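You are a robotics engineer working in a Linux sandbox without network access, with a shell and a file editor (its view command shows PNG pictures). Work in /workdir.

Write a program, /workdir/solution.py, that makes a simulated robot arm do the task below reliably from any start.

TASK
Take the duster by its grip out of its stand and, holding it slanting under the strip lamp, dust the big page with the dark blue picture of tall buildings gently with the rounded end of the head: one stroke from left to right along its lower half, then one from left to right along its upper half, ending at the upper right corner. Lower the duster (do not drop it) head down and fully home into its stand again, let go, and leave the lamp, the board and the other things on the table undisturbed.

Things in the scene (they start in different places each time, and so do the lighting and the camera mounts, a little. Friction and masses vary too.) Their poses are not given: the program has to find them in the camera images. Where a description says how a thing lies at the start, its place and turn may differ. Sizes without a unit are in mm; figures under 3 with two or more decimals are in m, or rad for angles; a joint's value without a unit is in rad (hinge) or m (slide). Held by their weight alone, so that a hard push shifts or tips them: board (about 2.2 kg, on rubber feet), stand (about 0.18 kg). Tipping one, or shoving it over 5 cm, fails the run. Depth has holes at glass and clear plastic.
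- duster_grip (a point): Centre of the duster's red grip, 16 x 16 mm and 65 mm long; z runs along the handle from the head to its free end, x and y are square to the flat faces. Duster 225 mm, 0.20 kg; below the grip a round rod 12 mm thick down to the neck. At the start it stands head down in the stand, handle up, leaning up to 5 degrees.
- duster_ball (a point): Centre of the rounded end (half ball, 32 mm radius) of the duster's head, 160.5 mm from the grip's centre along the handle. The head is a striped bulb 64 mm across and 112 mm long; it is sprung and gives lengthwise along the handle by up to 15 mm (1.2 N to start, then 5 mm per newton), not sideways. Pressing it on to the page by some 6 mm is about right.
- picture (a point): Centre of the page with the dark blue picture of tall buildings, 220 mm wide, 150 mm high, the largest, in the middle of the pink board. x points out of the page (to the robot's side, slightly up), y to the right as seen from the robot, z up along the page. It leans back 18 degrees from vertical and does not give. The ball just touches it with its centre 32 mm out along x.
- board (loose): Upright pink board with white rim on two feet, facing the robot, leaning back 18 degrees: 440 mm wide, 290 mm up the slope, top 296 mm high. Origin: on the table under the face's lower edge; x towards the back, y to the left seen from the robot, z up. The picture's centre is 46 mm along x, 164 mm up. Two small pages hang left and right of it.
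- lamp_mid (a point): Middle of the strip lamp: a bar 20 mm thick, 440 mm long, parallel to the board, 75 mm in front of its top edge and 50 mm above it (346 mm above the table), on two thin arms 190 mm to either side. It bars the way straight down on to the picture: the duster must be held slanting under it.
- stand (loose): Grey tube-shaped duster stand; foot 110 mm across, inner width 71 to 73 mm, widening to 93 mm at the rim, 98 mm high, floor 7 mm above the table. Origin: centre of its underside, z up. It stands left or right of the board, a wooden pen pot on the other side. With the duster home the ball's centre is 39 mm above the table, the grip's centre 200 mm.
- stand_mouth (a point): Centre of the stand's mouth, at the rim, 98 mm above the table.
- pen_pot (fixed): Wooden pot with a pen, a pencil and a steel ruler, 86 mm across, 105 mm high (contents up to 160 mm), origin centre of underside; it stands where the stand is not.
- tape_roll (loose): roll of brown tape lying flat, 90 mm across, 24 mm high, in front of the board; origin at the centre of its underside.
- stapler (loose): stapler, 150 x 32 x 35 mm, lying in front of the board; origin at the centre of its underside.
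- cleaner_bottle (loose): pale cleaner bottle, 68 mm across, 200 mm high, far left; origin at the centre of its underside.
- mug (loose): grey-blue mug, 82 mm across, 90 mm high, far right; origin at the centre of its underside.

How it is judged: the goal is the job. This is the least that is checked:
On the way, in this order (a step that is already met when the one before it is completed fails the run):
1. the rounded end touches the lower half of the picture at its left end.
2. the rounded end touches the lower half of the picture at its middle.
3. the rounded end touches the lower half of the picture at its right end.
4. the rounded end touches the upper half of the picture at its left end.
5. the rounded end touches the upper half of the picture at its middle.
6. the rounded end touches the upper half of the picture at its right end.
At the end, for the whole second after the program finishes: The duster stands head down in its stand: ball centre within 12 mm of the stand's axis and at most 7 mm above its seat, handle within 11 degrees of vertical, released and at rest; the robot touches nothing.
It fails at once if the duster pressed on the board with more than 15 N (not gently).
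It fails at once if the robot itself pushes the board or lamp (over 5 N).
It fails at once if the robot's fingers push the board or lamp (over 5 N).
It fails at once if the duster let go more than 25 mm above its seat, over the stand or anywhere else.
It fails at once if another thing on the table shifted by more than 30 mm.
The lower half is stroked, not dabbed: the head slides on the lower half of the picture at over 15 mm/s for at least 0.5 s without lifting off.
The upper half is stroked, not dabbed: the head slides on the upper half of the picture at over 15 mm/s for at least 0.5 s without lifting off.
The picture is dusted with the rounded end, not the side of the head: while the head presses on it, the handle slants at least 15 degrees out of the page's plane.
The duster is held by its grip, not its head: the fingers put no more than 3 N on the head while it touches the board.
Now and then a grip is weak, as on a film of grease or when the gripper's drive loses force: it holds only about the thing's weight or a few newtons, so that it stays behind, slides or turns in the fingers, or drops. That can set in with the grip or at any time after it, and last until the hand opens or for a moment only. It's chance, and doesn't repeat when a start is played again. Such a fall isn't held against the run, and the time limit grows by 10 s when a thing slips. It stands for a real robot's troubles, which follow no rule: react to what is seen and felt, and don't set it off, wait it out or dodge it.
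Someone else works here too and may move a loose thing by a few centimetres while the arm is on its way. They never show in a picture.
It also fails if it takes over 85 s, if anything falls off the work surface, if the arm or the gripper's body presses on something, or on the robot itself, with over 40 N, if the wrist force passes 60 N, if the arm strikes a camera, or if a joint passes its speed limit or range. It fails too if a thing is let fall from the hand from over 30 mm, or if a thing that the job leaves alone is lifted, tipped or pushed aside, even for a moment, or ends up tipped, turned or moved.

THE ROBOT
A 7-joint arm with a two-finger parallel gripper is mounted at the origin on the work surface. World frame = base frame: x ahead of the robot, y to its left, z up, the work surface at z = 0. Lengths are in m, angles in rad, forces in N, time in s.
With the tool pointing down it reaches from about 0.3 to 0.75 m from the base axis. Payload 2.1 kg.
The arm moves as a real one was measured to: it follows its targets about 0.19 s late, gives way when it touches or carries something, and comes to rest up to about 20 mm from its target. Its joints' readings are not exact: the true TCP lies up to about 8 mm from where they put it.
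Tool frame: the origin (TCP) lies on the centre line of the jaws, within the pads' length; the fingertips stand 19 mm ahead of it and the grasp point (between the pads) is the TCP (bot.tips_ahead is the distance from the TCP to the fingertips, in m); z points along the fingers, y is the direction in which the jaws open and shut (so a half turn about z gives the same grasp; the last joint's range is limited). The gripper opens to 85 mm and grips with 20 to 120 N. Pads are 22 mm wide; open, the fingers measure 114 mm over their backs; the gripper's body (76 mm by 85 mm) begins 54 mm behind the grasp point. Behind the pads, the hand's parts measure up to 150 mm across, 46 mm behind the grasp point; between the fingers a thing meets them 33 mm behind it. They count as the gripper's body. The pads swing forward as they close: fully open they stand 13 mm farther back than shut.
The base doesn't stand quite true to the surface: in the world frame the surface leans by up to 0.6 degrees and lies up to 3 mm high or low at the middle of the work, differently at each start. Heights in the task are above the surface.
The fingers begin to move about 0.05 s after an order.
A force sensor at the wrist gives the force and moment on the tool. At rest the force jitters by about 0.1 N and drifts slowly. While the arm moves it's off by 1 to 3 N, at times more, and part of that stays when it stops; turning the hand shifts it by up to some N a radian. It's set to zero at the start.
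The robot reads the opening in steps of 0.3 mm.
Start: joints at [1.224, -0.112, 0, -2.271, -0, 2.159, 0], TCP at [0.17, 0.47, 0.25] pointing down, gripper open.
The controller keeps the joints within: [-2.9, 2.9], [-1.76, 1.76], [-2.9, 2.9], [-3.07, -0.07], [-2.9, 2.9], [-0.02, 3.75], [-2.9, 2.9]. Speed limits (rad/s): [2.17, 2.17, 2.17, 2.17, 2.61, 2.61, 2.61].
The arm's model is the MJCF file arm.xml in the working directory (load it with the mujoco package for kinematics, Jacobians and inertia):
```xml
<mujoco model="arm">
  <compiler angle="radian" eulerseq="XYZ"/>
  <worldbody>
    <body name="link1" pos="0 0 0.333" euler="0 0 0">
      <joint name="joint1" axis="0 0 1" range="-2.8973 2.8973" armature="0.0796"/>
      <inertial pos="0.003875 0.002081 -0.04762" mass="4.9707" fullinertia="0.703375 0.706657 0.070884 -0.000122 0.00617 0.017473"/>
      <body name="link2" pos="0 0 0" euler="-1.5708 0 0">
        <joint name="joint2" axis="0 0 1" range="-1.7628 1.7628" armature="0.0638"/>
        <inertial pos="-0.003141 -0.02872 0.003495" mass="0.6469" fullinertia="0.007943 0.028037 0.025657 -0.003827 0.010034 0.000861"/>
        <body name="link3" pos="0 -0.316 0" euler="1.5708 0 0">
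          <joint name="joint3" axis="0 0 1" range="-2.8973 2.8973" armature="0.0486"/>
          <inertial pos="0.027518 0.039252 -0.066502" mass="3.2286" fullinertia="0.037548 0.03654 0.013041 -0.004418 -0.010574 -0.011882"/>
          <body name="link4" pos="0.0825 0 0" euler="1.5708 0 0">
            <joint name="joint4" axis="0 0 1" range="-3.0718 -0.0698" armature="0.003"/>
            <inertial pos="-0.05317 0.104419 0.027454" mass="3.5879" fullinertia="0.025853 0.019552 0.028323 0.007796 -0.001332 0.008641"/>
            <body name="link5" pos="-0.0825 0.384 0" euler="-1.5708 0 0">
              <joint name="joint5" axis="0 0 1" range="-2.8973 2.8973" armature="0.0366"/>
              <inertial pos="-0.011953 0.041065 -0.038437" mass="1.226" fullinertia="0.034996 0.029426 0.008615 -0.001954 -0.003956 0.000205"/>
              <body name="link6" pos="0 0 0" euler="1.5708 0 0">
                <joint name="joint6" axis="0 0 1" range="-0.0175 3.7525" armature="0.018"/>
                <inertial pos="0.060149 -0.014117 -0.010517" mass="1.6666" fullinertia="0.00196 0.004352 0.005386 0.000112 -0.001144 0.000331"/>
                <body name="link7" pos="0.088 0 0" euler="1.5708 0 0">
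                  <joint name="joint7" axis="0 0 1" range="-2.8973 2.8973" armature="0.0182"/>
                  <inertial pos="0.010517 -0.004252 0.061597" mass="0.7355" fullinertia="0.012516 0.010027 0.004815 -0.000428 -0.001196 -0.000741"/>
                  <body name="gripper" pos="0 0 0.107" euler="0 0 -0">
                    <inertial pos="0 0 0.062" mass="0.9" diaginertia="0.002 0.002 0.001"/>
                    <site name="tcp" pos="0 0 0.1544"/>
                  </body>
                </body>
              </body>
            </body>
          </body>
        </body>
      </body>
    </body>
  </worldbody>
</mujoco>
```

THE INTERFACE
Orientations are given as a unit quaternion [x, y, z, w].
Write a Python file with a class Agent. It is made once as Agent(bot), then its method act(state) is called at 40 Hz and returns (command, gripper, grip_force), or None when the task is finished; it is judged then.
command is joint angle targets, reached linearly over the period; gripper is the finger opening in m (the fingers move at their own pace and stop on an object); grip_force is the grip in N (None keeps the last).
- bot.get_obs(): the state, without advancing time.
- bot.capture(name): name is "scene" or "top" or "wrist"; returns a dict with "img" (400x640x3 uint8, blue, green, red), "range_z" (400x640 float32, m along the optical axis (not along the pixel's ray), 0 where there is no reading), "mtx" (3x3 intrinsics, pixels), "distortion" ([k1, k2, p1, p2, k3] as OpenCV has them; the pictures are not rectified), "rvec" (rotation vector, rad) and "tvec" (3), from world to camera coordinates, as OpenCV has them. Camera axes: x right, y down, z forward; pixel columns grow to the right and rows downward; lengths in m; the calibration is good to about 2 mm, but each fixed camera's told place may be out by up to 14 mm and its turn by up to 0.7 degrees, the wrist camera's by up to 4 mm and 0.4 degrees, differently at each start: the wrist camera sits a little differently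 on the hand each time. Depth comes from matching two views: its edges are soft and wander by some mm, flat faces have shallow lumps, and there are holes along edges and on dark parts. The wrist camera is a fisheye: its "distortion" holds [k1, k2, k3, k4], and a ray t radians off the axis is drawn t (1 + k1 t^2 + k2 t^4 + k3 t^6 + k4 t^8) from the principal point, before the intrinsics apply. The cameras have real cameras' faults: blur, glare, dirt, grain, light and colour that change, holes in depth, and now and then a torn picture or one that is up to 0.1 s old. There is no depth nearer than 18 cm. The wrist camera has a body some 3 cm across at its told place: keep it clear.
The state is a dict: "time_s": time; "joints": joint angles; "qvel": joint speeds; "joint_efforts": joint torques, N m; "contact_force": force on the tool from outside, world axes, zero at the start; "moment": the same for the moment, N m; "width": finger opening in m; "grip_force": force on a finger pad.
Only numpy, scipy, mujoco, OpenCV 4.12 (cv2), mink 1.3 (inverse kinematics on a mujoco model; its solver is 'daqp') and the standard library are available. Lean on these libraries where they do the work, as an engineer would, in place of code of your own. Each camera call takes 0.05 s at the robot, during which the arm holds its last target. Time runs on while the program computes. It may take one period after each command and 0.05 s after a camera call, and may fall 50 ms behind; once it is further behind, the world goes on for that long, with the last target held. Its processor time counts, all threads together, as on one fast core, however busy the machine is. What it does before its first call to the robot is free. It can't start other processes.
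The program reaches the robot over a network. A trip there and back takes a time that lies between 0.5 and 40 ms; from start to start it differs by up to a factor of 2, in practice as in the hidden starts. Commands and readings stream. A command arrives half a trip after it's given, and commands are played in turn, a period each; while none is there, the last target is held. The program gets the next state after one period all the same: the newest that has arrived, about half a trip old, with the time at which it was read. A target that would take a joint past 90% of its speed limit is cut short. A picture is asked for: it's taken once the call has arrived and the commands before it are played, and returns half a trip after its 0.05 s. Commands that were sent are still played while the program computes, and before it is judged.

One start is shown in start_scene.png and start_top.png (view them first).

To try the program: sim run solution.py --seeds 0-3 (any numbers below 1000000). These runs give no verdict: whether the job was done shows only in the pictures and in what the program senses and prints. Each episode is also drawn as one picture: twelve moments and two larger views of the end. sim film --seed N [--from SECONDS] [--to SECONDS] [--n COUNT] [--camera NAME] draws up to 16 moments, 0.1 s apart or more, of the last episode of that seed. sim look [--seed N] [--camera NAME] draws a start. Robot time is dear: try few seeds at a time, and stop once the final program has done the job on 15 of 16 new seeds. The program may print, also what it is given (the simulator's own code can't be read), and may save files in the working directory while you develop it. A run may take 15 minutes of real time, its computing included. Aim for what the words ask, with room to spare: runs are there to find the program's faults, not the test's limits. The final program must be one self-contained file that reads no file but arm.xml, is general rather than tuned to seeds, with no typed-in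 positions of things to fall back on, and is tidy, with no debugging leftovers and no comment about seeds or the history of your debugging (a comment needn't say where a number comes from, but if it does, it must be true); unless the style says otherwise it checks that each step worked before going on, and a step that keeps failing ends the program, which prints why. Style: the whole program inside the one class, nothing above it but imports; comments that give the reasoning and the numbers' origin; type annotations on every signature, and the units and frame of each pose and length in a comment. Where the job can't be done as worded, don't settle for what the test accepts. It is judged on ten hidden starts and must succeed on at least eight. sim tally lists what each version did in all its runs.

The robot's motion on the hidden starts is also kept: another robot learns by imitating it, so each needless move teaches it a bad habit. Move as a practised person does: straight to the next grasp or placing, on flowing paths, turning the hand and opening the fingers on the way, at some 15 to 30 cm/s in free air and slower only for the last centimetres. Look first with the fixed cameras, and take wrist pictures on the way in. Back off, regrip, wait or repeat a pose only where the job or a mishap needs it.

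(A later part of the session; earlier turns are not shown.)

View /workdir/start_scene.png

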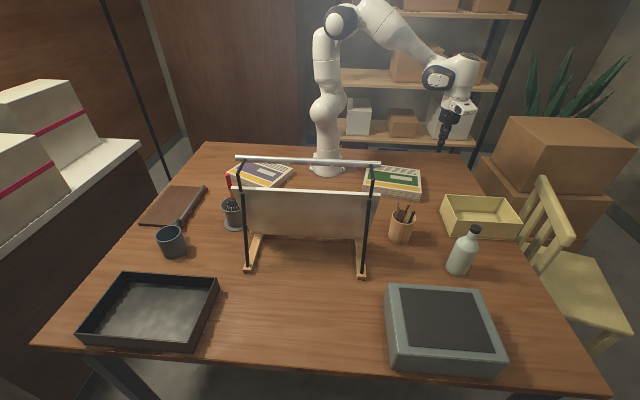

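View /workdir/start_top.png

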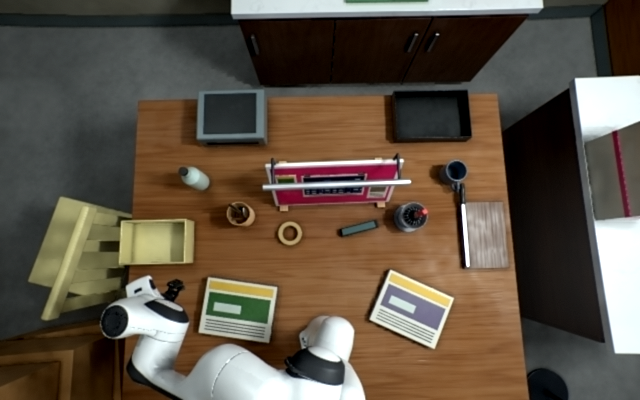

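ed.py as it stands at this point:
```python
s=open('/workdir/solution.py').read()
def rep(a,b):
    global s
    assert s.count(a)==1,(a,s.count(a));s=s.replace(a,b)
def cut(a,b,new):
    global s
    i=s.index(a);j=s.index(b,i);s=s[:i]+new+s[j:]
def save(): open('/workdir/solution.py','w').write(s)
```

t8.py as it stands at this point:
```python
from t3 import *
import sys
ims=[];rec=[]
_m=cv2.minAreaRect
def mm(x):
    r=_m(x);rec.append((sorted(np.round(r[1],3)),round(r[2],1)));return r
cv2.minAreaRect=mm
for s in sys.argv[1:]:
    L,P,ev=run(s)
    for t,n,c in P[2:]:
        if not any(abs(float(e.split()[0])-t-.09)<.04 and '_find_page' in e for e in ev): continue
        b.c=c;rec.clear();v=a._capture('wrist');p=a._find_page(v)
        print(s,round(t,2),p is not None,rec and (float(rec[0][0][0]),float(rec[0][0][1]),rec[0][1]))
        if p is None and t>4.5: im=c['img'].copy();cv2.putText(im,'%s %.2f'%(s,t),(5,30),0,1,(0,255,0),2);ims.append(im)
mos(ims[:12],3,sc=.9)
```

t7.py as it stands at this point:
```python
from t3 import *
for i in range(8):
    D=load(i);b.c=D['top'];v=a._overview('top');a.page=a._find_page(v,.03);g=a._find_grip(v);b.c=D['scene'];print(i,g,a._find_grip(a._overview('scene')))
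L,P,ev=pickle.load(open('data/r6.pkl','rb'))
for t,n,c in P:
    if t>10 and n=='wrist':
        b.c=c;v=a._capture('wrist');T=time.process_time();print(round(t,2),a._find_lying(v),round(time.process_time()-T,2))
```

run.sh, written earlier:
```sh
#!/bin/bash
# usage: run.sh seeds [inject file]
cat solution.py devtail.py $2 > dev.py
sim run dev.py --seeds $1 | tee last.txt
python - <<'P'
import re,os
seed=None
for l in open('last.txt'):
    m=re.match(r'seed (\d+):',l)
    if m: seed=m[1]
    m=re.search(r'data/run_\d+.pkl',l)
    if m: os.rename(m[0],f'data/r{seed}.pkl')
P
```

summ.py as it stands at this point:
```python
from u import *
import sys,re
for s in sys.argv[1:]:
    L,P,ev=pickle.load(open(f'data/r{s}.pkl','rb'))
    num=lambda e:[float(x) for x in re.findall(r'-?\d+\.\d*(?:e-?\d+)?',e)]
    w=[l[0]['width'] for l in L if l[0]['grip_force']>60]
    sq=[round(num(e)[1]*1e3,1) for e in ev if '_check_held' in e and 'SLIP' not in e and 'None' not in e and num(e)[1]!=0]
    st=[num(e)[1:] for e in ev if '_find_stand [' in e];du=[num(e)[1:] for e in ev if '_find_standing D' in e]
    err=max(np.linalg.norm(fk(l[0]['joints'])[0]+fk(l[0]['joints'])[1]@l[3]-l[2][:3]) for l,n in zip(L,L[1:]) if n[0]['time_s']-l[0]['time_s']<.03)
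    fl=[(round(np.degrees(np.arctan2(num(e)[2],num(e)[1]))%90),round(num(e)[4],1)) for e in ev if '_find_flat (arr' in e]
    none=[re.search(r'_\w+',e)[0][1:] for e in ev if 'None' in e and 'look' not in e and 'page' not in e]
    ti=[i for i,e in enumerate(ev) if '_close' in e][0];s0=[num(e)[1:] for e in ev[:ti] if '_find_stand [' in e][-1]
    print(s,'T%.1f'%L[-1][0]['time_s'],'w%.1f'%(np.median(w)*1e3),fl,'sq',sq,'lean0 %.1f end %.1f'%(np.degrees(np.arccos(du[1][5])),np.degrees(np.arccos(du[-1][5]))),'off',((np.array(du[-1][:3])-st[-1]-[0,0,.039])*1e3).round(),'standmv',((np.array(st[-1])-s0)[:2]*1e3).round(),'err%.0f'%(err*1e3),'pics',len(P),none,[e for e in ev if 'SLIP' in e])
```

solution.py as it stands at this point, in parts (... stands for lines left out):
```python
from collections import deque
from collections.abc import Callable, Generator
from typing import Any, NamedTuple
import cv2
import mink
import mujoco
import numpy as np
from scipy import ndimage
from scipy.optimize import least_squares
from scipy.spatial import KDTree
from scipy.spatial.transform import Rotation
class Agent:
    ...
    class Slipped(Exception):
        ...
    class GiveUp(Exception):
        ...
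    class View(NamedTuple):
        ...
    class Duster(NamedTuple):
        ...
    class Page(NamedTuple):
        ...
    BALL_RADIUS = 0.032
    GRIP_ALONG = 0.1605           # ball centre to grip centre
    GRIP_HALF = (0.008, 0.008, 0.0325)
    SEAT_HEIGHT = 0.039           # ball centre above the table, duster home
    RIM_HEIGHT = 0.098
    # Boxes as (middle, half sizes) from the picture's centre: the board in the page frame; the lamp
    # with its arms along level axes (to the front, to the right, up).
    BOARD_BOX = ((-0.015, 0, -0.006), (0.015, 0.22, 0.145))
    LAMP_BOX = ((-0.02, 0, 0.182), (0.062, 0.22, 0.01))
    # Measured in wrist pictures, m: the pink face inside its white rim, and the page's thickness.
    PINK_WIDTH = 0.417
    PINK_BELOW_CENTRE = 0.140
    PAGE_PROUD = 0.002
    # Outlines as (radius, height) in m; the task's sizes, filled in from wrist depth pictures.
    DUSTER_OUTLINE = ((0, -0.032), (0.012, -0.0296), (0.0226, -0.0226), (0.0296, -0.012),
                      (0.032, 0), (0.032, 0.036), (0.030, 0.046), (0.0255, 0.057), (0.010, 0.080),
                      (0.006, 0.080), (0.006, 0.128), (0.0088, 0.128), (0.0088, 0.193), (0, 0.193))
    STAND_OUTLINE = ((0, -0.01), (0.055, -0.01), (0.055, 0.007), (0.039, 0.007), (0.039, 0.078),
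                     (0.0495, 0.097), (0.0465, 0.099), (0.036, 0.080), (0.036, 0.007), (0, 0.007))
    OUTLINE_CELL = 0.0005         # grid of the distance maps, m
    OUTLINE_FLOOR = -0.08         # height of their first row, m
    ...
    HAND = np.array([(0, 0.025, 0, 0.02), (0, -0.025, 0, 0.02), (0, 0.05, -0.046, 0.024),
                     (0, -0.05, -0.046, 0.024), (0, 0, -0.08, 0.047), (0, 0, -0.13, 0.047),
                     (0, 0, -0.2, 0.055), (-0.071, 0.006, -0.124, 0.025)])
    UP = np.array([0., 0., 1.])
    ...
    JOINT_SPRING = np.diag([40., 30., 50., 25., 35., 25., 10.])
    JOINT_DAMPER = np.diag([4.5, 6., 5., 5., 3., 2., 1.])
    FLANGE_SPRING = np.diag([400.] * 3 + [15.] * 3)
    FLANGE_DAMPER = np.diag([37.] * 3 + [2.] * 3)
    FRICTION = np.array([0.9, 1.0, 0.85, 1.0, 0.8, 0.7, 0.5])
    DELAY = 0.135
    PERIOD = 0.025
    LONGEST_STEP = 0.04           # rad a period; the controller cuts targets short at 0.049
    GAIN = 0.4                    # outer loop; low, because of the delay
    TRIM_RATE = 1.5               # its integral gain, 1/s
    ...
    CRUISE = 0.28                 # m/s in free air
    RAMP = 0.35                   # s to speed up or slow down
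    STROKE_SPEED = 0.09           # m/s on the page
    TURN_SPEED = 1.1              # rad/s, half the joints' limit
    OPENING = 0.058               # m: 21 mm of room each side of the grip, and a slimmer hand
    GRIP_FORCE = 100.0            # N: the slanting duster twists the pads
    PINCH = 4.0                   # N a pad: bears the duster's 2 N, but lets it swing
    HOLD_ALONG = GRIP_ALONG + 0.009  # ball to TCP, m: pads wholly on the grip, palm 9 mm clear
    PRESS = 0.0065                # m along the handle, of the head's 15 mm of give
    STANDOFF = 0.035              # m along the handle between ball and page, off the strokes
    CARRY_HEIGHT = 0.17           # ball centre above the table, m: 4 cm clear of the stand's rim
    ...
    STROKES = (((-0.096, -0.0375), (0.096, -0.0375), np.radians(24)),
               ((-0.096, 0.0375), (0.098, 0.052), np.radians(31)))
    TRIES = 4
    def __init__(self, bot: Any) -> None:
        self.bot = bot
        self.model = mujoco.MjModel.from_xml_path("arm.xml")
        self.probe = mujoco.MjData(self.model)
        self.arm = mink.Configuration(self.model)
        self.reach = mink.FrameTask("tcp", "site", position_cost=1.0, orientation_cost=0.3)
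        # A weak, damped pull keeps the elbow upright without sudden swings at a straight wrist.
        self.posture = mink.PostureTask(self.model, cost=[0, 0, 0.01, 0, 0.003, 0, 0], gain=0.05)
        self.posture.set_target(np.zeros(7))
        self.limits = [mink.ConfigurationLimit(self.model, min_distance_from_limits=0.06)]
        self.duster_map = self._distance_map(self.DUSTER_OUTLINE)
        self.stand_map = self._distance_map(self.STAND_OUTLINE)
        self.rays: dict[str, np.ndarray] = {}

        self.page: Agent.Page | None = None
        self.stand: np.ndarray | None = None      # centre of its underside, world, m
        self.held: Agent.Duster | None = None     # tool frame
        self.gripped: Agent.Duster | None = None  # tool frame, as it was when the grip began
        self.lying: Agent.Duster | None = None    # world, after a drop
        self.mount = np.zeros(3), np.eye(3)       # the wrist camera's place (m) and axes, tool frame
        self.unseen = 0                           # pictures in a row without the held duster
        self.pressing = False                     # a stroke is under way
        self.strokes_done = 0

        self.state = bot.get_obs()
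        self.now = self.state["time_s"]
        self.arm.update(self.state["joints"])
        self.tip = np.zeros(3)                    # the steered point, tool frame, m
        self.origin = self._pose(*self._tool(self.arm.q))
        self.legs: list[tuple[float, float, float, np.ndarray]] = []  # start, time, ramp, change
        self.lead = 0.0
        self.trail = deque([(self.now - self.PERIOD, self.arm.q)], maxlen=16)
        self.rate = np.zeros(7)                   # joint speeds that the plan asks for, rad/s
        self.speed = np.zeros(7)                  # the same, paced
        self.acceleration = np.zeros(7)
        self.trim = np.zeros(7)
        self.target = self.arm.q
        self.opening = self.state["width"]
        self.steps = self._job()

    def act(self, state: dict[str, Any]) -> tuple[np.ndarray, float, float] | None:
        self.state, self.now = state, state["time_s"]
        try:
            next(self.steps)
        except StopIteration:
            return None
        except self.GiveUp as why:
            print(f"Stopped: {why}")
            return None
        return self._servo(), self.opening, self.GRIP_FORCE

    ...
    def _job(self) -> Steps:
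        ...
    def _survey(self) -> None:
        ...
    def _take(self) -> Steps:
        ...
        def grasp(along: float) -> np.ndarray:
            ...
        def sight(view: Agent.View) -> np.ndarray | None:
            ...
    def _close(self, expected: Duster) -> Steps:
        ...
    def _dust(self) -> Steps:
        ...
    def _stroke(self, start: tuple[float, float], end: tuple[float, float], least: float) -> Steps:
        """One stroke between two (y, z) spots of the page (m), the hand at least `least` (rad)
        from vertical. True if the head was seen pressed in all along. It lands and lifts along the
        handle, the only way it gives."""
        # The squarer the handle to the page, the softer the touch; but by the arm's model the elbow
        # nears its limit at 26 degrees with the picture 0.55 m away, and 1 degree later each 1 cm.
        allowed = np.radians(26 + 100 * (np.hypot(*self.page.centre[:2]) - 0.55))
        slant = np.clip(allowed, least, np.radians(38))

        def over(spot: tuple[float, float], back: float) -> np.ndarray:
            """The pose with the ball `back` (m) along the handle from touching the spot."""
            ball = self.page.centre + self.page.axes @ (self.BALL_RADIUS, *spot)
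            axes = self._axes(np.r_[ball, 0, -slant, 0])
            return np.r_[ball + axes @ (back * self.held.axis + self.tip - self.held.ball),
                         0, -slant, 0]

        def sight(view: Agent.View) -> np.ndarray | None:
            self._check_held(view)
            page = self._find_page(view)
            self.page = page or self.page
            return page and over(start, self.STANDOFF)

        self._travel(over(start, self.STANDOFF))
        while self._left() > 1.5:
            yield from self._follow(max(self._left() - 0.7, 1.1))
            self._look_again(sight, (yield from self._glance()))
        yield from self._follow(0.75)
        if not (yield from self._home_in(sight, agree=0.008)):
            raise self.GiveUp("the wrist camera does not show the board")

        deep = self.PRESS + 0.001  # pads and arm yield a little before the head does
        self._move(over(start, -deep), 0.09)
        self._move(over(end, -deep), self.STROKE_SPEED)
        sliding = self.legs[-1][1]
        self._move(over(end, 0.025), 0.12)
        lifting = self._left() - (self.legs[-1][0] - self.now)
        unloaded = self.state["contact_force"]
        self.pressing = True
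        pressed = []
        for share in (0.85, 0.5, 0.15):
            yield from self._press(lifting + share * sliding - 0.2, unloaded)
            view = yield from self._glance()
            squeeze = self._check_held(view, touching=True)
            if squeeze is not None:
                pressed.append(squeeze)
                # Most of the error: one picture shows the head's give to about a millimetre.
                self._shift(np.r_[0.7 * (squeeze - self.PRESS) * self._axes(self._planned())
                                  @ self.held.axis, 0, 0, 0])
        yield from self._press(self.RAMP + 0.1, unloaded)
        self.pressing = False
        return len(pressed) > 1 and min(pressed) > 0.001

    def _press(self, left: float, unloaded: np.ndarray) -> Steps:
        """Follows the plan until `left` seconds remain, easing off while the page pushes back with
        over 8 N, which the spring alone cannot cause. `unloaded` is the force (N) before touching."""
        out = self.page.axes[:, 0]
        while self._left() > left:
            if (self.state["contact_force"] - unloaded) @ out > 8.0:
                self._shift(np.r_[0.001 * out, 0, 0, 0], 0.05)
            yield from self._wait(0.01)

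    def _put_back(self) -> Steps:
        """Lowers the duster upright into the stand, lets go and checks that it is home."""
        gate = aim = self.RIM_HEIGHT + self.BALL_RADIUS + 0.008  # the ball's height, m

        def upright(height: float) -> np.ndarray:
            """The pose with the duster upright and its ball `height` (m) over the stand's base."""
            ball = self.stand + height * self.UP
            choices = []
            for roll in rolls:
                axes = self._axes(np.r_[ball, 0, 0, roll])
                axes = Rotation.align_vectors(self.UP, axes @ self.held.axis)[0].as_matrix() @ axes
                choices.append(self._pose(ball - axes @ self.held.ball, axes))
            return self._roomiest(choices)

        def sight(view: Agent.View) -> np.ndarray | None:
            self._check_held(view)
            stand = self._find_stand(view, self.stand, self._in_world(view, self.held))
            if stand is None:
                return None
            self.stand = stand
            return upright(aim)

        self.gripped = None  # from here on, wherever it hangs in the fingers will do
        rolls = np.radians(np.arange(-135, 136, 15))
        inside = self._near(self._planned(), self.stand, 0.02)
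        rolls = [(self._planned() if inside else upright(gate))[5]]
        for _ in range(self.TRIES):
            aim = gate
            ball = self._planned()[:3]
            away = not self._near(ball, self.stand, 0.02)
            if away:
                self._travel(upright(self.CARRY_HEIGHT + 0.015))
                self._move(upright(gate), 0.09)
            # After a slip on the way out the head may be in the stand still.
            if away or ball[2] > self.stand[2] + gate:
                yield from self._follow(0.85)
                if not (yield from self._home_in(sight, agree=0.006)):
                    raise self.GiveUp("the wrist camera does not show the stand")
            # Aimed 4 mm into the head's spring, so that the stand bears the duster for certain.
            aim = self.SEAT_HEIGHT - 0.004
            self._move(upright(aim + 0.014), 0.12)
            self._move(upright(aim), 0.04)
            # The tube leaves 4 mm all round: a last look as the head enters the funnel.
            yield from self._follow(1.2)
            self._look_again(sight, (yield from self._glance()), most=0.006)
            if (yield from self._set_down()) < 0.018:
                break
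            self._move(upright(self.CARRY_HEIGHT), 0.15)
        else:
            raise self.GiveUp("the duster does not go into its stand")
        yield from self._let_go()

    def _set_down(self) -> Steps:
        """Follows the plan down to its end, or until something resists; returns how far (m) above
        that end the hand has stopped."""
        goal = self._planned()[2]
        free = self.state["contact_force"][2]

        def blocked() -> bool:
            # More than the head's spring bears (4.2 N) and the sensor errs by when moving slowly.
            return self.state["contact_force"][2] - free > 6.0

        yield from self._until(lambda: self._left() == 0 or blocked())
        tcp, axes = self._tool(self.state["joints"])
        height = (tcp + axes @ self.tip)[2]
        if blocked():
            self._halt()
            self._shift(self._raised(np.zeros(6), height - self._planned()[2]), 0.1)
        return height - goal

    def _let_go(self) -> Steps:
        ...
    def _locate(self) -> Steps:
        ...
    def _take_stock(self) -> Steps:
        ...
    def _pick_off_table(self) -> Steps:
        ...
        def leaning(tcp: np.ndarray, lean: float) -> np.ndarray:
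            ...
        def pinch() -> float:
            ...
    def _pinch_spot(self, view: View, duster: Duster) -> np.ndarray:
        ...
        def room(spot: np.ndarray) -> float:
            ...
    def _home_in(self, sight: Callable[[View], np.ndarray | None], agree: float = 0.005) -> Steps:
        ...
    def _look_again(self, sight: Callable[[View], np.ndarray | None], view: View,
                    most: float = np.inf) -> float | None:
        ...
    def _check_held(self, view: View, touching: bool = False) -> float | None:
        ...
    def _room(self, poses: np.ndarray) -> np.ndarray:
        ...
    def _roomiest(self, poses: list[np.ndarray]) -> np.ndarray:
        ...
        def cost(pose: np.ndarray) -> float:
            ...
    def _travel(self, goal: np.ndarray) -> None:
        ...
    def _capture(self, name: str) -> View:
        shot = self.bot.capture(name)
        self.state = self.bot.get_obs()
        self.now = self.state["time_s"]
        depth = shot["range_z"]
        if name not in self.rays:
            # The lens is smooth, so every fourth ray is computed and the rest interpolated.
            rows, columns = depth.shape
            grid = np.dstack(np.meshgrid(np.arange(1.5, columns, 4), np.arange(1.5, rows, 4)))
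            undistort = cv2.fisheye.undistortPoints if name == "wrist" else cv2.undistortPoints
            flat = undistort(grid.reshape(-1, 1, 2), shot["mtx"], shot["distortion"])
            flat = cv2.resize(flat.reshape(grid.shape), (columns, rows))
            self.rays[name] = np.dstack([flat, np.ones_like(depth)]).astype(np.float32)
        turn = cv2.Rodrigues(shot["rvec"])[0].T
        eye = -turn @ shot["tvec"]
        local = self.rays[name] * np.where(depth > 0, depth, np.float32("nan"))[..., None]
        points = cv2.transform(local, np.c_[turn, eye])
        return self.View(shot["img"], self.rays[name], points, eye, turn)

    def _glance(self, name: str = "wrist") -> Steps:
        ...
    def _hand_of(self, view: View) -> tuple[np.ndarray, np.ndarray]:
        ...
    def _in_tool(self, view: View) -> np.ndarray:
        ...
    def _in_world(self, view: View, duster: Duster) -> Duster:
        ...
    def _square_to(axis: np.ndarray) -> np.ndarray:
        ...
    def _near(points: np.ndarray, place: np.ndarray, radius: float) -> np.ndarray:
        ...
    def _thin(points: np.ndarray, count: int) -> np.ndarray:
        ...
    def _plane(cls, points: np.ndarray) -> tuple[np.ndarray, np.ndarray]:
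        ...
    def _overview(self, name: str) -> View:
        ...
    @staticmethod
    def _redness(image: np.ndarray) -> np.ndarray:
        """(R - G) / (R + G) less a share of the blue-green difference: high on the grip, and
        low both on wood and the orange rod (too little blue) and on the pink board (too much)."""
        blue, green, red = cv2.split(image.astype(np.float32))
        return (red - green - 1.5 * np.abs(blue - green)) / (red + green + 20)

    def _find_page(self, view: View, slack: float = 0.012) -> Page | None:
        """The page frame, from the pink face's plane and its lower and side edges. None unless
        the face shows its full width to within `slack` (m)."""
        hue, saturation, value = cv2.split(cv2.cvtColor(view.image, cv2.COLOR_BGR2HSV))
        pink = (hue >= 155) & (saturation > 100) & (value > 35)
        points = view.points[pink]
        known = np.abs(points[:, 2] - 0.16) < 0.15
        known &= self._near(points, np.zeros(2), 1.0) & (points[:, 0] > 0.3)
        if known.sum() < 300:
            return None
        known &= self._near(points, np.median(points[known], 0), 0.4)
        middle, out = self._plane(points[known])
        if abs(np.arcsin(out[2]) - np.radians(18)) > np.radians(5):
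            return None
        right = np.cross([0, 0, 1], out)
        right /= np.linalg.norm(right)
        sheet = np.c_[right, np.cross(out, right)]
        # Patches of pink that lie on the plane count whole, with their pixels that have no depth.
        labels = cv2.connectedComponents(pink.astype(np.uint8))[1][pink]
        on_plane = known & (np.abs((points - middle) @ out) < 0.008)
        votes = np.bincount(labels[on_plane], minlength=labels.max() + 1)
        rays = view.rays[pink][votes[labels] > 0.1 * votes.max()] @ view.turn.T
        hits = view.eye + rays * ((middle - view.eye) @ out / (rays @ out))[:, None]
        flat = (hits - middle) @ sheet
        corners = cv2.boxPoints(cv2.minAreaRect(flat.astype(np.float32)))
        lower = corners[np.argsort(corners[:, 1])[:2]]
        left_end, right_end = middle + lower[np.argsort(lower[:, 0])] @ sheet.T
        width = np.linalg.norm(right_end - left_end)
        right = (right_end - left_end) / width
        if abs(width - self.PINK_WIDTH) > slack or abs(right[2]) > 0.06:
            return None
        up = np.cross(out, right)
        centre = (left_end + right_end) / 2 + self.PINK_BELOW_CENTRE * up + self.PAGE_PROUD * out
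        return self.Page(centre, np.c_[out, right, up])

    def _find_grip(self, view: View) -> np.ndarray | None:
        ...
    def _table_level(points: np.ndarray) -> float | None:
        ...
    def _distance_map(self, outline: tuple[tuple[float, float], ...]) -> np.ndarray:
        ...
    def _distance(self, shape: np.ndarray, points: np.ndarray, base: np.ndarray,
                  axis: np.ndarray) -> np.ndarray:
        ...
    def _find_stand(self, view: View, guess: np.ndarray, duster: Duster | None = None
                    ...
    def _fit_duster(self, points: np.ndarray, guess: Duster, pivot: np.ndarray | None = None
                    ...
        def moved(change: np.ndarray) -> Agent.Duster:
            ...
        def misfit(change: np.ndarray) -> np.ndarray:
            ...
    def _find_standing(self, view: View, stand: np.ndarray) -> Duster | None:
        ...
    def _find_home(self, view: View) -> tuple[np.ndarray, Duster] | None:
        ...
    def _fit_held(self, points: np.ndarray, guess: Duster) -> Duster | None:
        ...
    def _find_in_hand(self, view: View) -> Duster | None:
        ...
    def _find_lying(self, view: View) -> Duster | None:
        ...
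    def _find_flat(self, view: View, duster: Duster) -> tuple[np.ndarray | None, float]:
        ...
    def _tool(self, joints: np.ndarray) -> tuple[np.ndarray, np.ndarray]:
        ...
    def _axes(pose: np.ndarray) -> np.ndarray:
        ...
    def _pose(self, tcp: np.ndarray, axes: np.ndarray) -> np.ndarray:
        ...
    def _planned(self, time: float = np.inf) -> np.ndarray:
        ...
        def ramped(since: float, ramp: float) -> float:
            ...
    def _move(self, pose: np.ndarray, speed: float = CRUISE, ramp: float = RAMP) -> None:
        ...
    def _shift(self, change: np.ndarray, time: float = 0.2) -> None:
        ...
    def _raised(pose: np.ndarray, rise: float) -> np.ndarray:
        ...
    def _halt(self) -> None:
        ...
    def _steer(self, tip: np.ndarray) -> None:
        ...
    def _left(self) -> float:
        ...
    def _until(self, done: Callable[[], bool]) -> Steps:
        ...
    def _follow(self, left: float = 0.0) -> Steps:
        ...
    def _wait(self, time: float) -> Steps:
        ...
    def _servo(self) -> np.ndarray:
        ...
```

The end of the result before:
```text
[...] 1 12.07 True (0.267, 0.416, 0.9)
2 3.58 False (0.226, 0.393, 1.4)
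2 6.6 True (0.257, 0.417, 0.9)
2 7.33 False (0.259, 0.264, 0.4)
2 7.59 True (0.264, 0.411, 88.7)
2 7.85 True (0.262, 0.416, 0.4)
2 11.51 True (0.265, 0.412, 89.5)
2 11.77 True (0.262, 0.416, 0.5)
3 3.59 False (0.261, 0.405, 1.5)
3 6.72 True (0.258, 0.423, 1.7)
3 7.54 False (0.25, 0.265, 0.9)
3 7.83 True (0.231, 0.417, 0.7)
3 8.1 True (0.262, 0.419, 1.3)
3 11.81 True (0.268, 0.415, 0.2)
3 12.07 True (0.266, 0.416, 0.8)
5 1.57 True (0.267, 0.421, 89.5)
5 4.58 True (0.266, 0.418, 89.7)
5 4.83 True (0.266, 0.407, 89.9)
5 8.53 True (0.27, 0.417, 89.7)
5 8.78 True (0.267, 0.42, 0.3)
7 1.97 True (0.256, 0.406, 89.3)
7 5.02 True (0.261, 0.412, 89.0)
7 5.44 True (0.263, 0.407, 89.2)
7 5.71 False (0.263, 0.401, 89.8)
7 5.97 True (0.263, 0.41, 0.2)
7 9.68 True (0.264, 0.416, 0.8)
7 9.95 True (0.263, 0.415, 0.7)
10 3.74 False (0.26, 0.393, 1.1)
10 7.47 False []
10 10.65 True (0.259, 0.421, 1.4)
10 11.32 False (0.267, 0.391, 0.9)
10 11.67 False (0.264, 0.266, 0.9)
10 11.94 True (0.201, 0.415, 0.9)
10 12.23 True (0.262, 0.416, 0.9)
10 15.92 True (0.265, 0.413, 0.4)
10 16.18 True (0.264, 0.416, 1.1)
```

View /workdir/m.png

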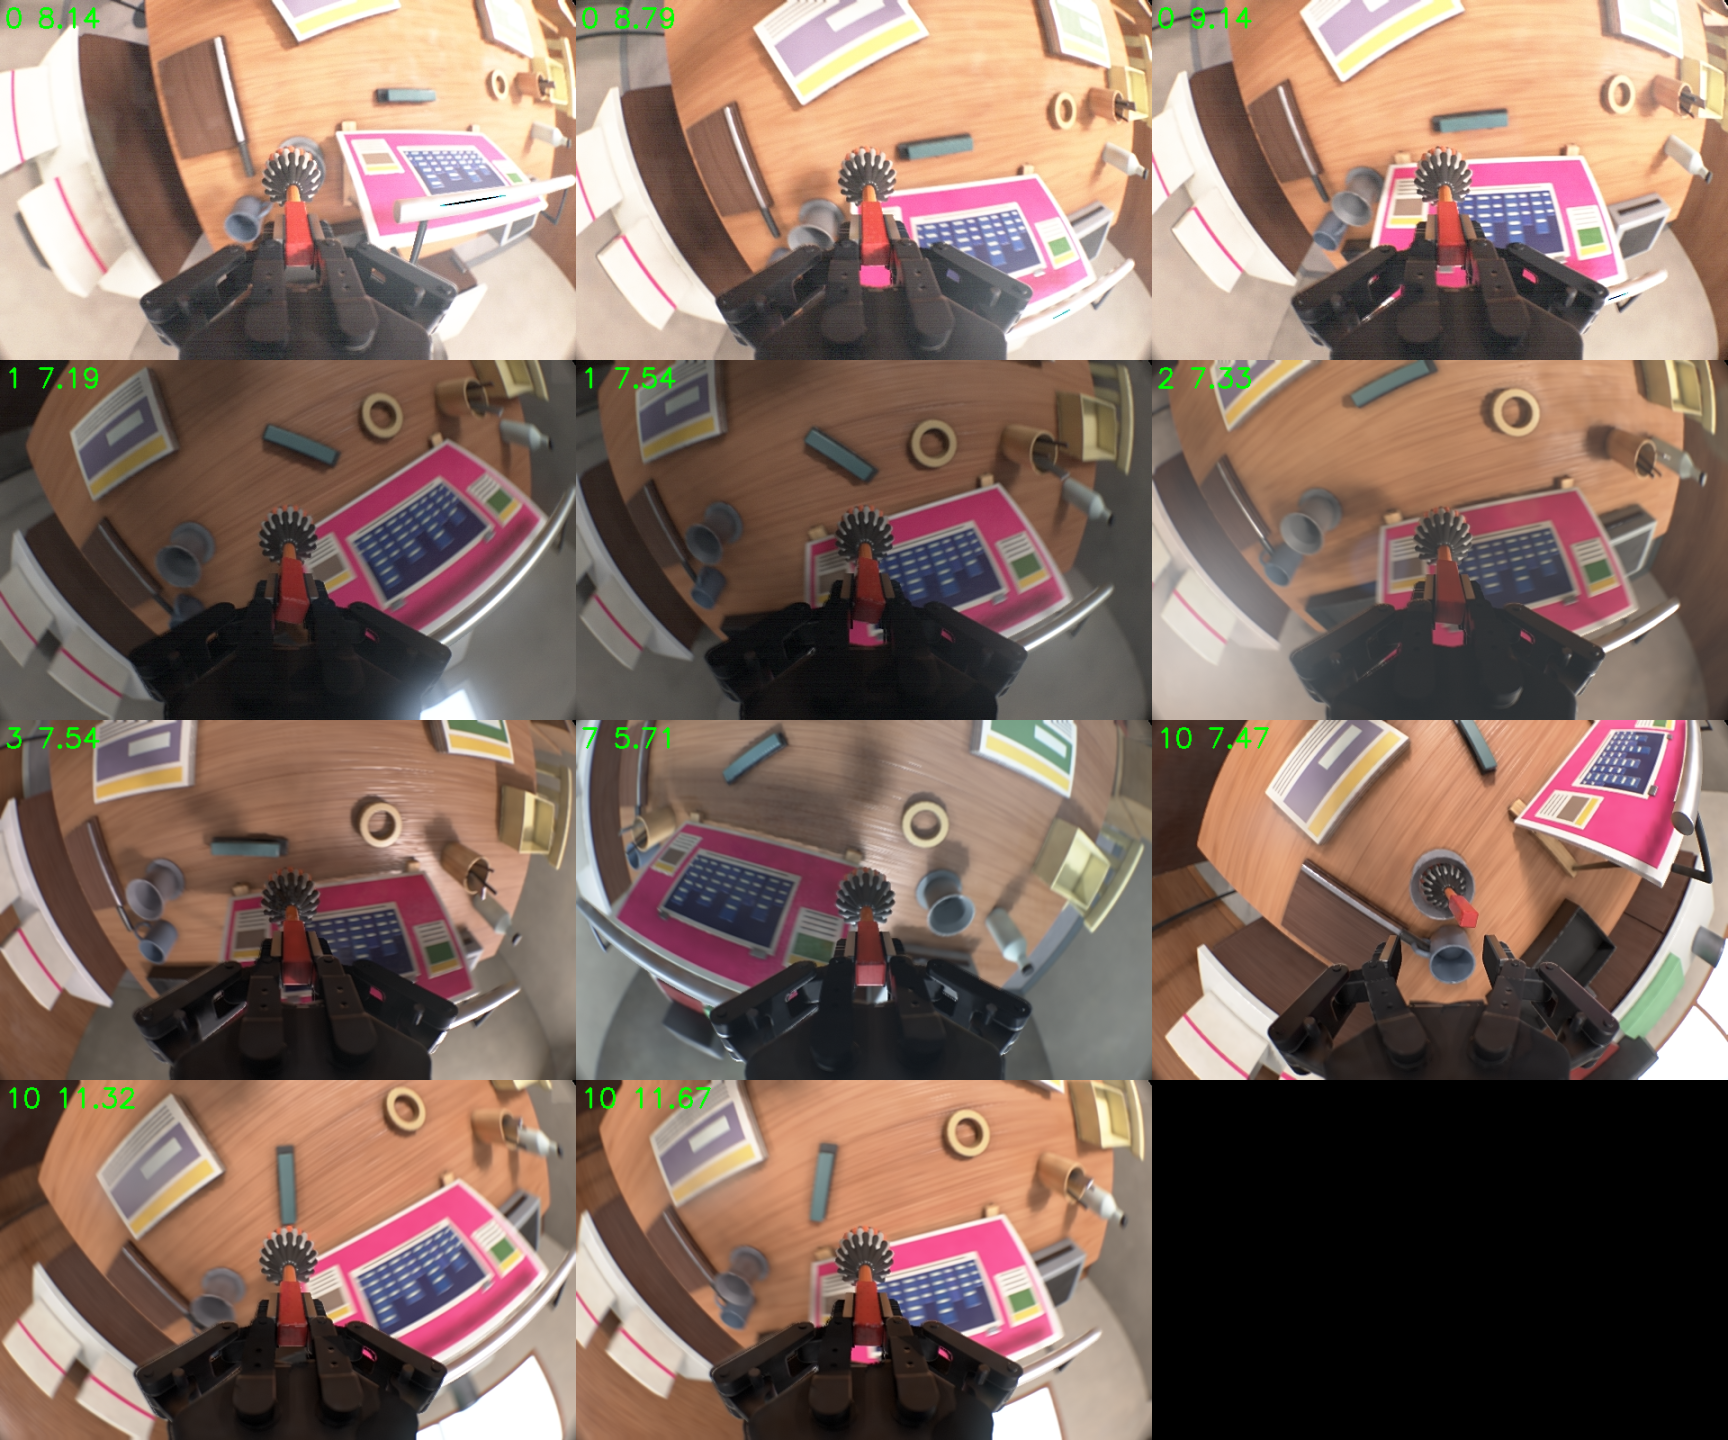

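```bash
cd /workdir; python - <<'E'
from ed import *
rep("(hue >= 155) & (saturation > 100)","((hue >= 150) | (hue <= 1)) & (saturation > 75)")
rep("PINK_WIDTH = 0.417","PINK_WIDTH = 0.415");rep("slack: float = 0.012","slack: float = 0.017")
rep("deep = self.PRESS + 0.001","deep = self.PRESS + 0.002")
cut("""        unloaded = self.state["contact_force"]""","    def _put_back","""        self.pressing = True
        yield from self._follow(lifting + sliding + 0.1)
        unloaded = self.force
        touched = []
        for share in (0.85, 0.5, 0.15):
            yield from self._press(lifting + share * sliding - 0.2, unloaded)
            push = (self.force - unloaded) @ self.page.axes[:, 0]
            squeeze = self._check_held((yield from self._glance()), touching=True)
            # The head's give shows in depth; friction may hold it back, but then the wrist feels it.
            touched.append((squeeze or 0.0) > 0.001 or push > 2.0)
            if squeeze is not None:
                # Most of the error: one picture shows the give to about a millimetre.
                self._shift(np.r_[0.7 * (squeeze - self.PRESS) * self._axes(self._planned())
                                  @ self.held.axis, 0, 0, 0])
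        yield from self._press(self.RAMP + 0.1, unloaded)
        self.pressing = False
        return all(touched)

    def _press(self, left: float, unloaded: np.ndarray) -> Steps:
        \"\"\"Follows the plan until `left` seconds remain, easing off while the page pushes back with
        over 8 N, half the limit. `unloaded` is the wrist force (world, N) before touching.\"\"\"
        out = self.page.axes[:, 0]
        while self._left() > left:
            if (self.state["contact_force"] - unloaded) @ out > 8.0:
                self._shift(np.r_[0.001 * out, 0, 0, 0], 0.05)
            yield from self._wait(0.01)

""")
rep("was seen pressed in all along","was on the page all along")
rep("""        free = self.state["contact_force"][2]""","        free = self.force[2]")
rep("""        try:
            next(self.steps)""","""        self.force = self.force + 0.2 * (state["contact_force"] - self.force)
        try:
            next(self.steps)""")
rep("""        self.now = self.state["time_s"]
        self.arm.update""","""        self.now = self.state["time_s"]
        self.force = np.zeros(3)                  # wrist force smoothed over 0.12 s, world, N
        self.arm.update""")
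save()
E
python t8.py 0 1 2 3 5 7 10 | awk '{print $3}' | sort | uniq -c; python t7.py | head -8
sed -i "s/'err%.0f'%(err\*1e3)/'looks',[round(num(e)[1]*1e3) for e in ev if '_look_again 0' in e and num(e)[1]>.012],'room',min(num(e)[-1] for e in ev[:ti+1] if '_move' in e)/" summ.py
./run.sh 20-27 | grep -v -e drawn -e printed; python summ.py 20 21 22 23 24 25 26 27
```

```text
     11 False
     40 True
0 [ 0.554  -0.4373  0.2029] [ 0.5472 -0.4414  0.2009]
1 [ 0.4227 -0.35    0.1947] [ 0.441  -0.3736  0.1954]
2 [ 0.5041 -0.3578  0.1979] [ 0.4939 -0.3515  0.1976]
3 [ 0.4432 -0.3948  0.1991] [ 0.4588 -0.3842  0.201 ]
4 [ 0.443  -0.2962  0.1951] [ 0.457  -0.2935  0.2022]
5 [0.4512 0.2853 0.2091] [0.4559 0.2744 0.1957]
6 [0.5253 0.2659 0.1977] [0.5399 0.2656 0.2058]
7 [0.5645 0.2676 0.1977] [0.5682 0.2752 0.1988]
seed 20: ran (18.12 s, 0.11 s of it while the program computed)
  peaks (forces smoothed over 0.04 s; joint_speed as a share of its limit): {'wrist_N': 5.99, 'joint_speed': 0.47}
    data/run_218772871.pkl t=16.7 strokes 2
seed 21: ran (27.37 s, 0.11 s of it while the program computed)
  peaks (forces smoothed over 0.04 s; joint_speed as a share of its limit): {'wrist_N': 5.66, 'joint_speed': 0.59}
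    Slip at 6.5 s: the duster has moved in the fingers
    data/run_218817764.pkl t=26.0 strokes 2
seed 22: ran (19.26 s, 0.12 s of it while the program computed)
  peaks (forces smoothed over 0.04 s; joint_speed as a share of its limit): {'wrist_N': 5.07, 'joint_speed': 0.61}
    data/run_218774799.pkl t=17.8 strokes 2
seed 23: ran (25.32 s, 0.12 s of it while the program computed)
  peaks (forces smoothed over 0.04 s; joint_speed as a share of its limit): {'wrist_N': 5.25, 'joint_speed': 0.54}; upsets: ['board was moved 27 mm at 10.0 s']
    data/run_218805257.pkl t=23.9 strokes 2
seed 24: ran (21.76 s, 0.1 s of it while the program computed)
  peaks (forces smoothed over 0.04 s; joint_speed as a share of its limit): {'wrist_N': 6.27, 'joint_speed': 0.5}
    data/run_218872225.pkl t=20.3 strokes 2
seed 25: ran (22.02 s, 0.1 s of it while the program computed)
  peaks (forces smoothed over 0.04 s; joint_speed as a share of its limit): {'wrist_N': 6.04, 'joint_speed': 0.61}
    data/run_218876189.pkl t=20.6 strokes 2
seed 26: ran (19.04 s, 0.09 s of it while the program computed)
  peaks (forces smoothed over 0.04 s; joint_speed as a share of its limit): {'wrist_N': 5.64, 'joint_speed': 0.57}
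    data/run_218895505.pkl t=17.6 strokes 2
seed 27: ran (36.64 s, 0.17 s of it while the program computed)
  peaks (forces smoothed over 0.04 s; joint_speed as a share of its limit): {'wrist_N': 5.62, 'joint_speed': 0.46}; upsets: ['board was moved 32 mm at 9.6 s']
    Slip at 11.1 s: the duster has moved in the fingers
    Slip at 18.6 s: the grip has lost its force
    data/run_219049567.pkl t=35.2 strokes 2
8 run
20 T16.6 w14.9 [(80, 1.2), (85, 0.8), (90, 0.6)] sq [8.6, 9.4, 8.4, 4.8, 5.3, 8.0] lean0 1.4 end 4.6 off [ 2. -1.  2.] standmv [-3.  1.] looks [17, 16] room 0.086 pics 20 [] []
21 T25.9 w14.6 [(35, 1.2), (50, 0.8), (45, 0.6), (32, 1.0), (32, 0.9), (37, 0.4)] sq [8.8, 10.7, 8.6, 3.6, 6.9, 8.8] lean0 0.0 end 5.6 off [-1.  2. -2.] standmv [ 1. -1.] looks [18, 13] room 0.095 pics 32 [] ['6.47 _check_held SLIP [-0.016  -0.0004  0.1693] 0']
22 T17.7 w14.6 [(30, 0.9), (35, 0.8), (30, 0.8)] sq [9.0, 9.1, 8.8, 4.1, 4.8, 7.5] lean0 0.0 end 5.8 off [0. 0. 0.] standmv [-0. -0.] looks [16, 12] room 0.2 pics 21 [] []
23 T23.8 w14.6 [(24, 2.6), (79, 2.1), (84, 1.9)] sq [5.7, -0.1, 0.1, 2.6, 7.4, 7.0, 3.5, 6.9, 6.3] lean0 1.4 end 6.5 off [-2.  1. -1.] standmv [ 2. -5.] looks [16, 19, 15, 24] room 0.122 pics 27 [] []
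24 T20.3 w14.9 [(30, 1.0), (40, 0.8), (40, 0.7)] sq [3.4, 7.6, 9.7, 2.2, 6.3, 9.2] lean0 0.0 end 4.2 off [-1. -1.  1.] standmv [ 1. -1.] looks [33, 13, 14] room 0.233 pics 23 [] []
25 T20.5 w14.6 [(86, 2.1), (11, 1.1), (16, 0.9)] sq [3.0, 6.9, 8.5, 2.8, 7.0, 8.3] lean0 1.1 end 6.4 off [ 1. -1.  2.] standmv [-3. -0.] looks [13, 14] room 0.092 pics 23 ['find_stand'] []
26 T17.5 w14.6 [(70, 0.9), (60, 0.5), (65, 0.6)] sq [5.7, 9.0, 5.7, 3.0, 7.2, 5.6] lean0 1.1 end 6.2 off [0. 0. 1.] standmv [ 1. -2.] looks [22] room 0.058 pics 23 [] []
27 T35.1 w14.6 [(75, 1.1), (70, 1.1), (75, 0.8), (45, 0.7), (45, 0.7), (45, 0.9), (46, 0.4), (46, 0.6), (46, 0.8)] sq [3.1, 0.1, 3.4, 6.1, 6.7, 3.6, 5.6, 8.8] lean0 0.0 end 5.1 off [-2.  2. -1.] standmv [ 3. -0.] looks [14, 13, 19, 24, 32] room 0.153 pics 45 [] ['11.11 _check_held SLIP [-0.0162 -0.0029  0.168 ] 0']
```

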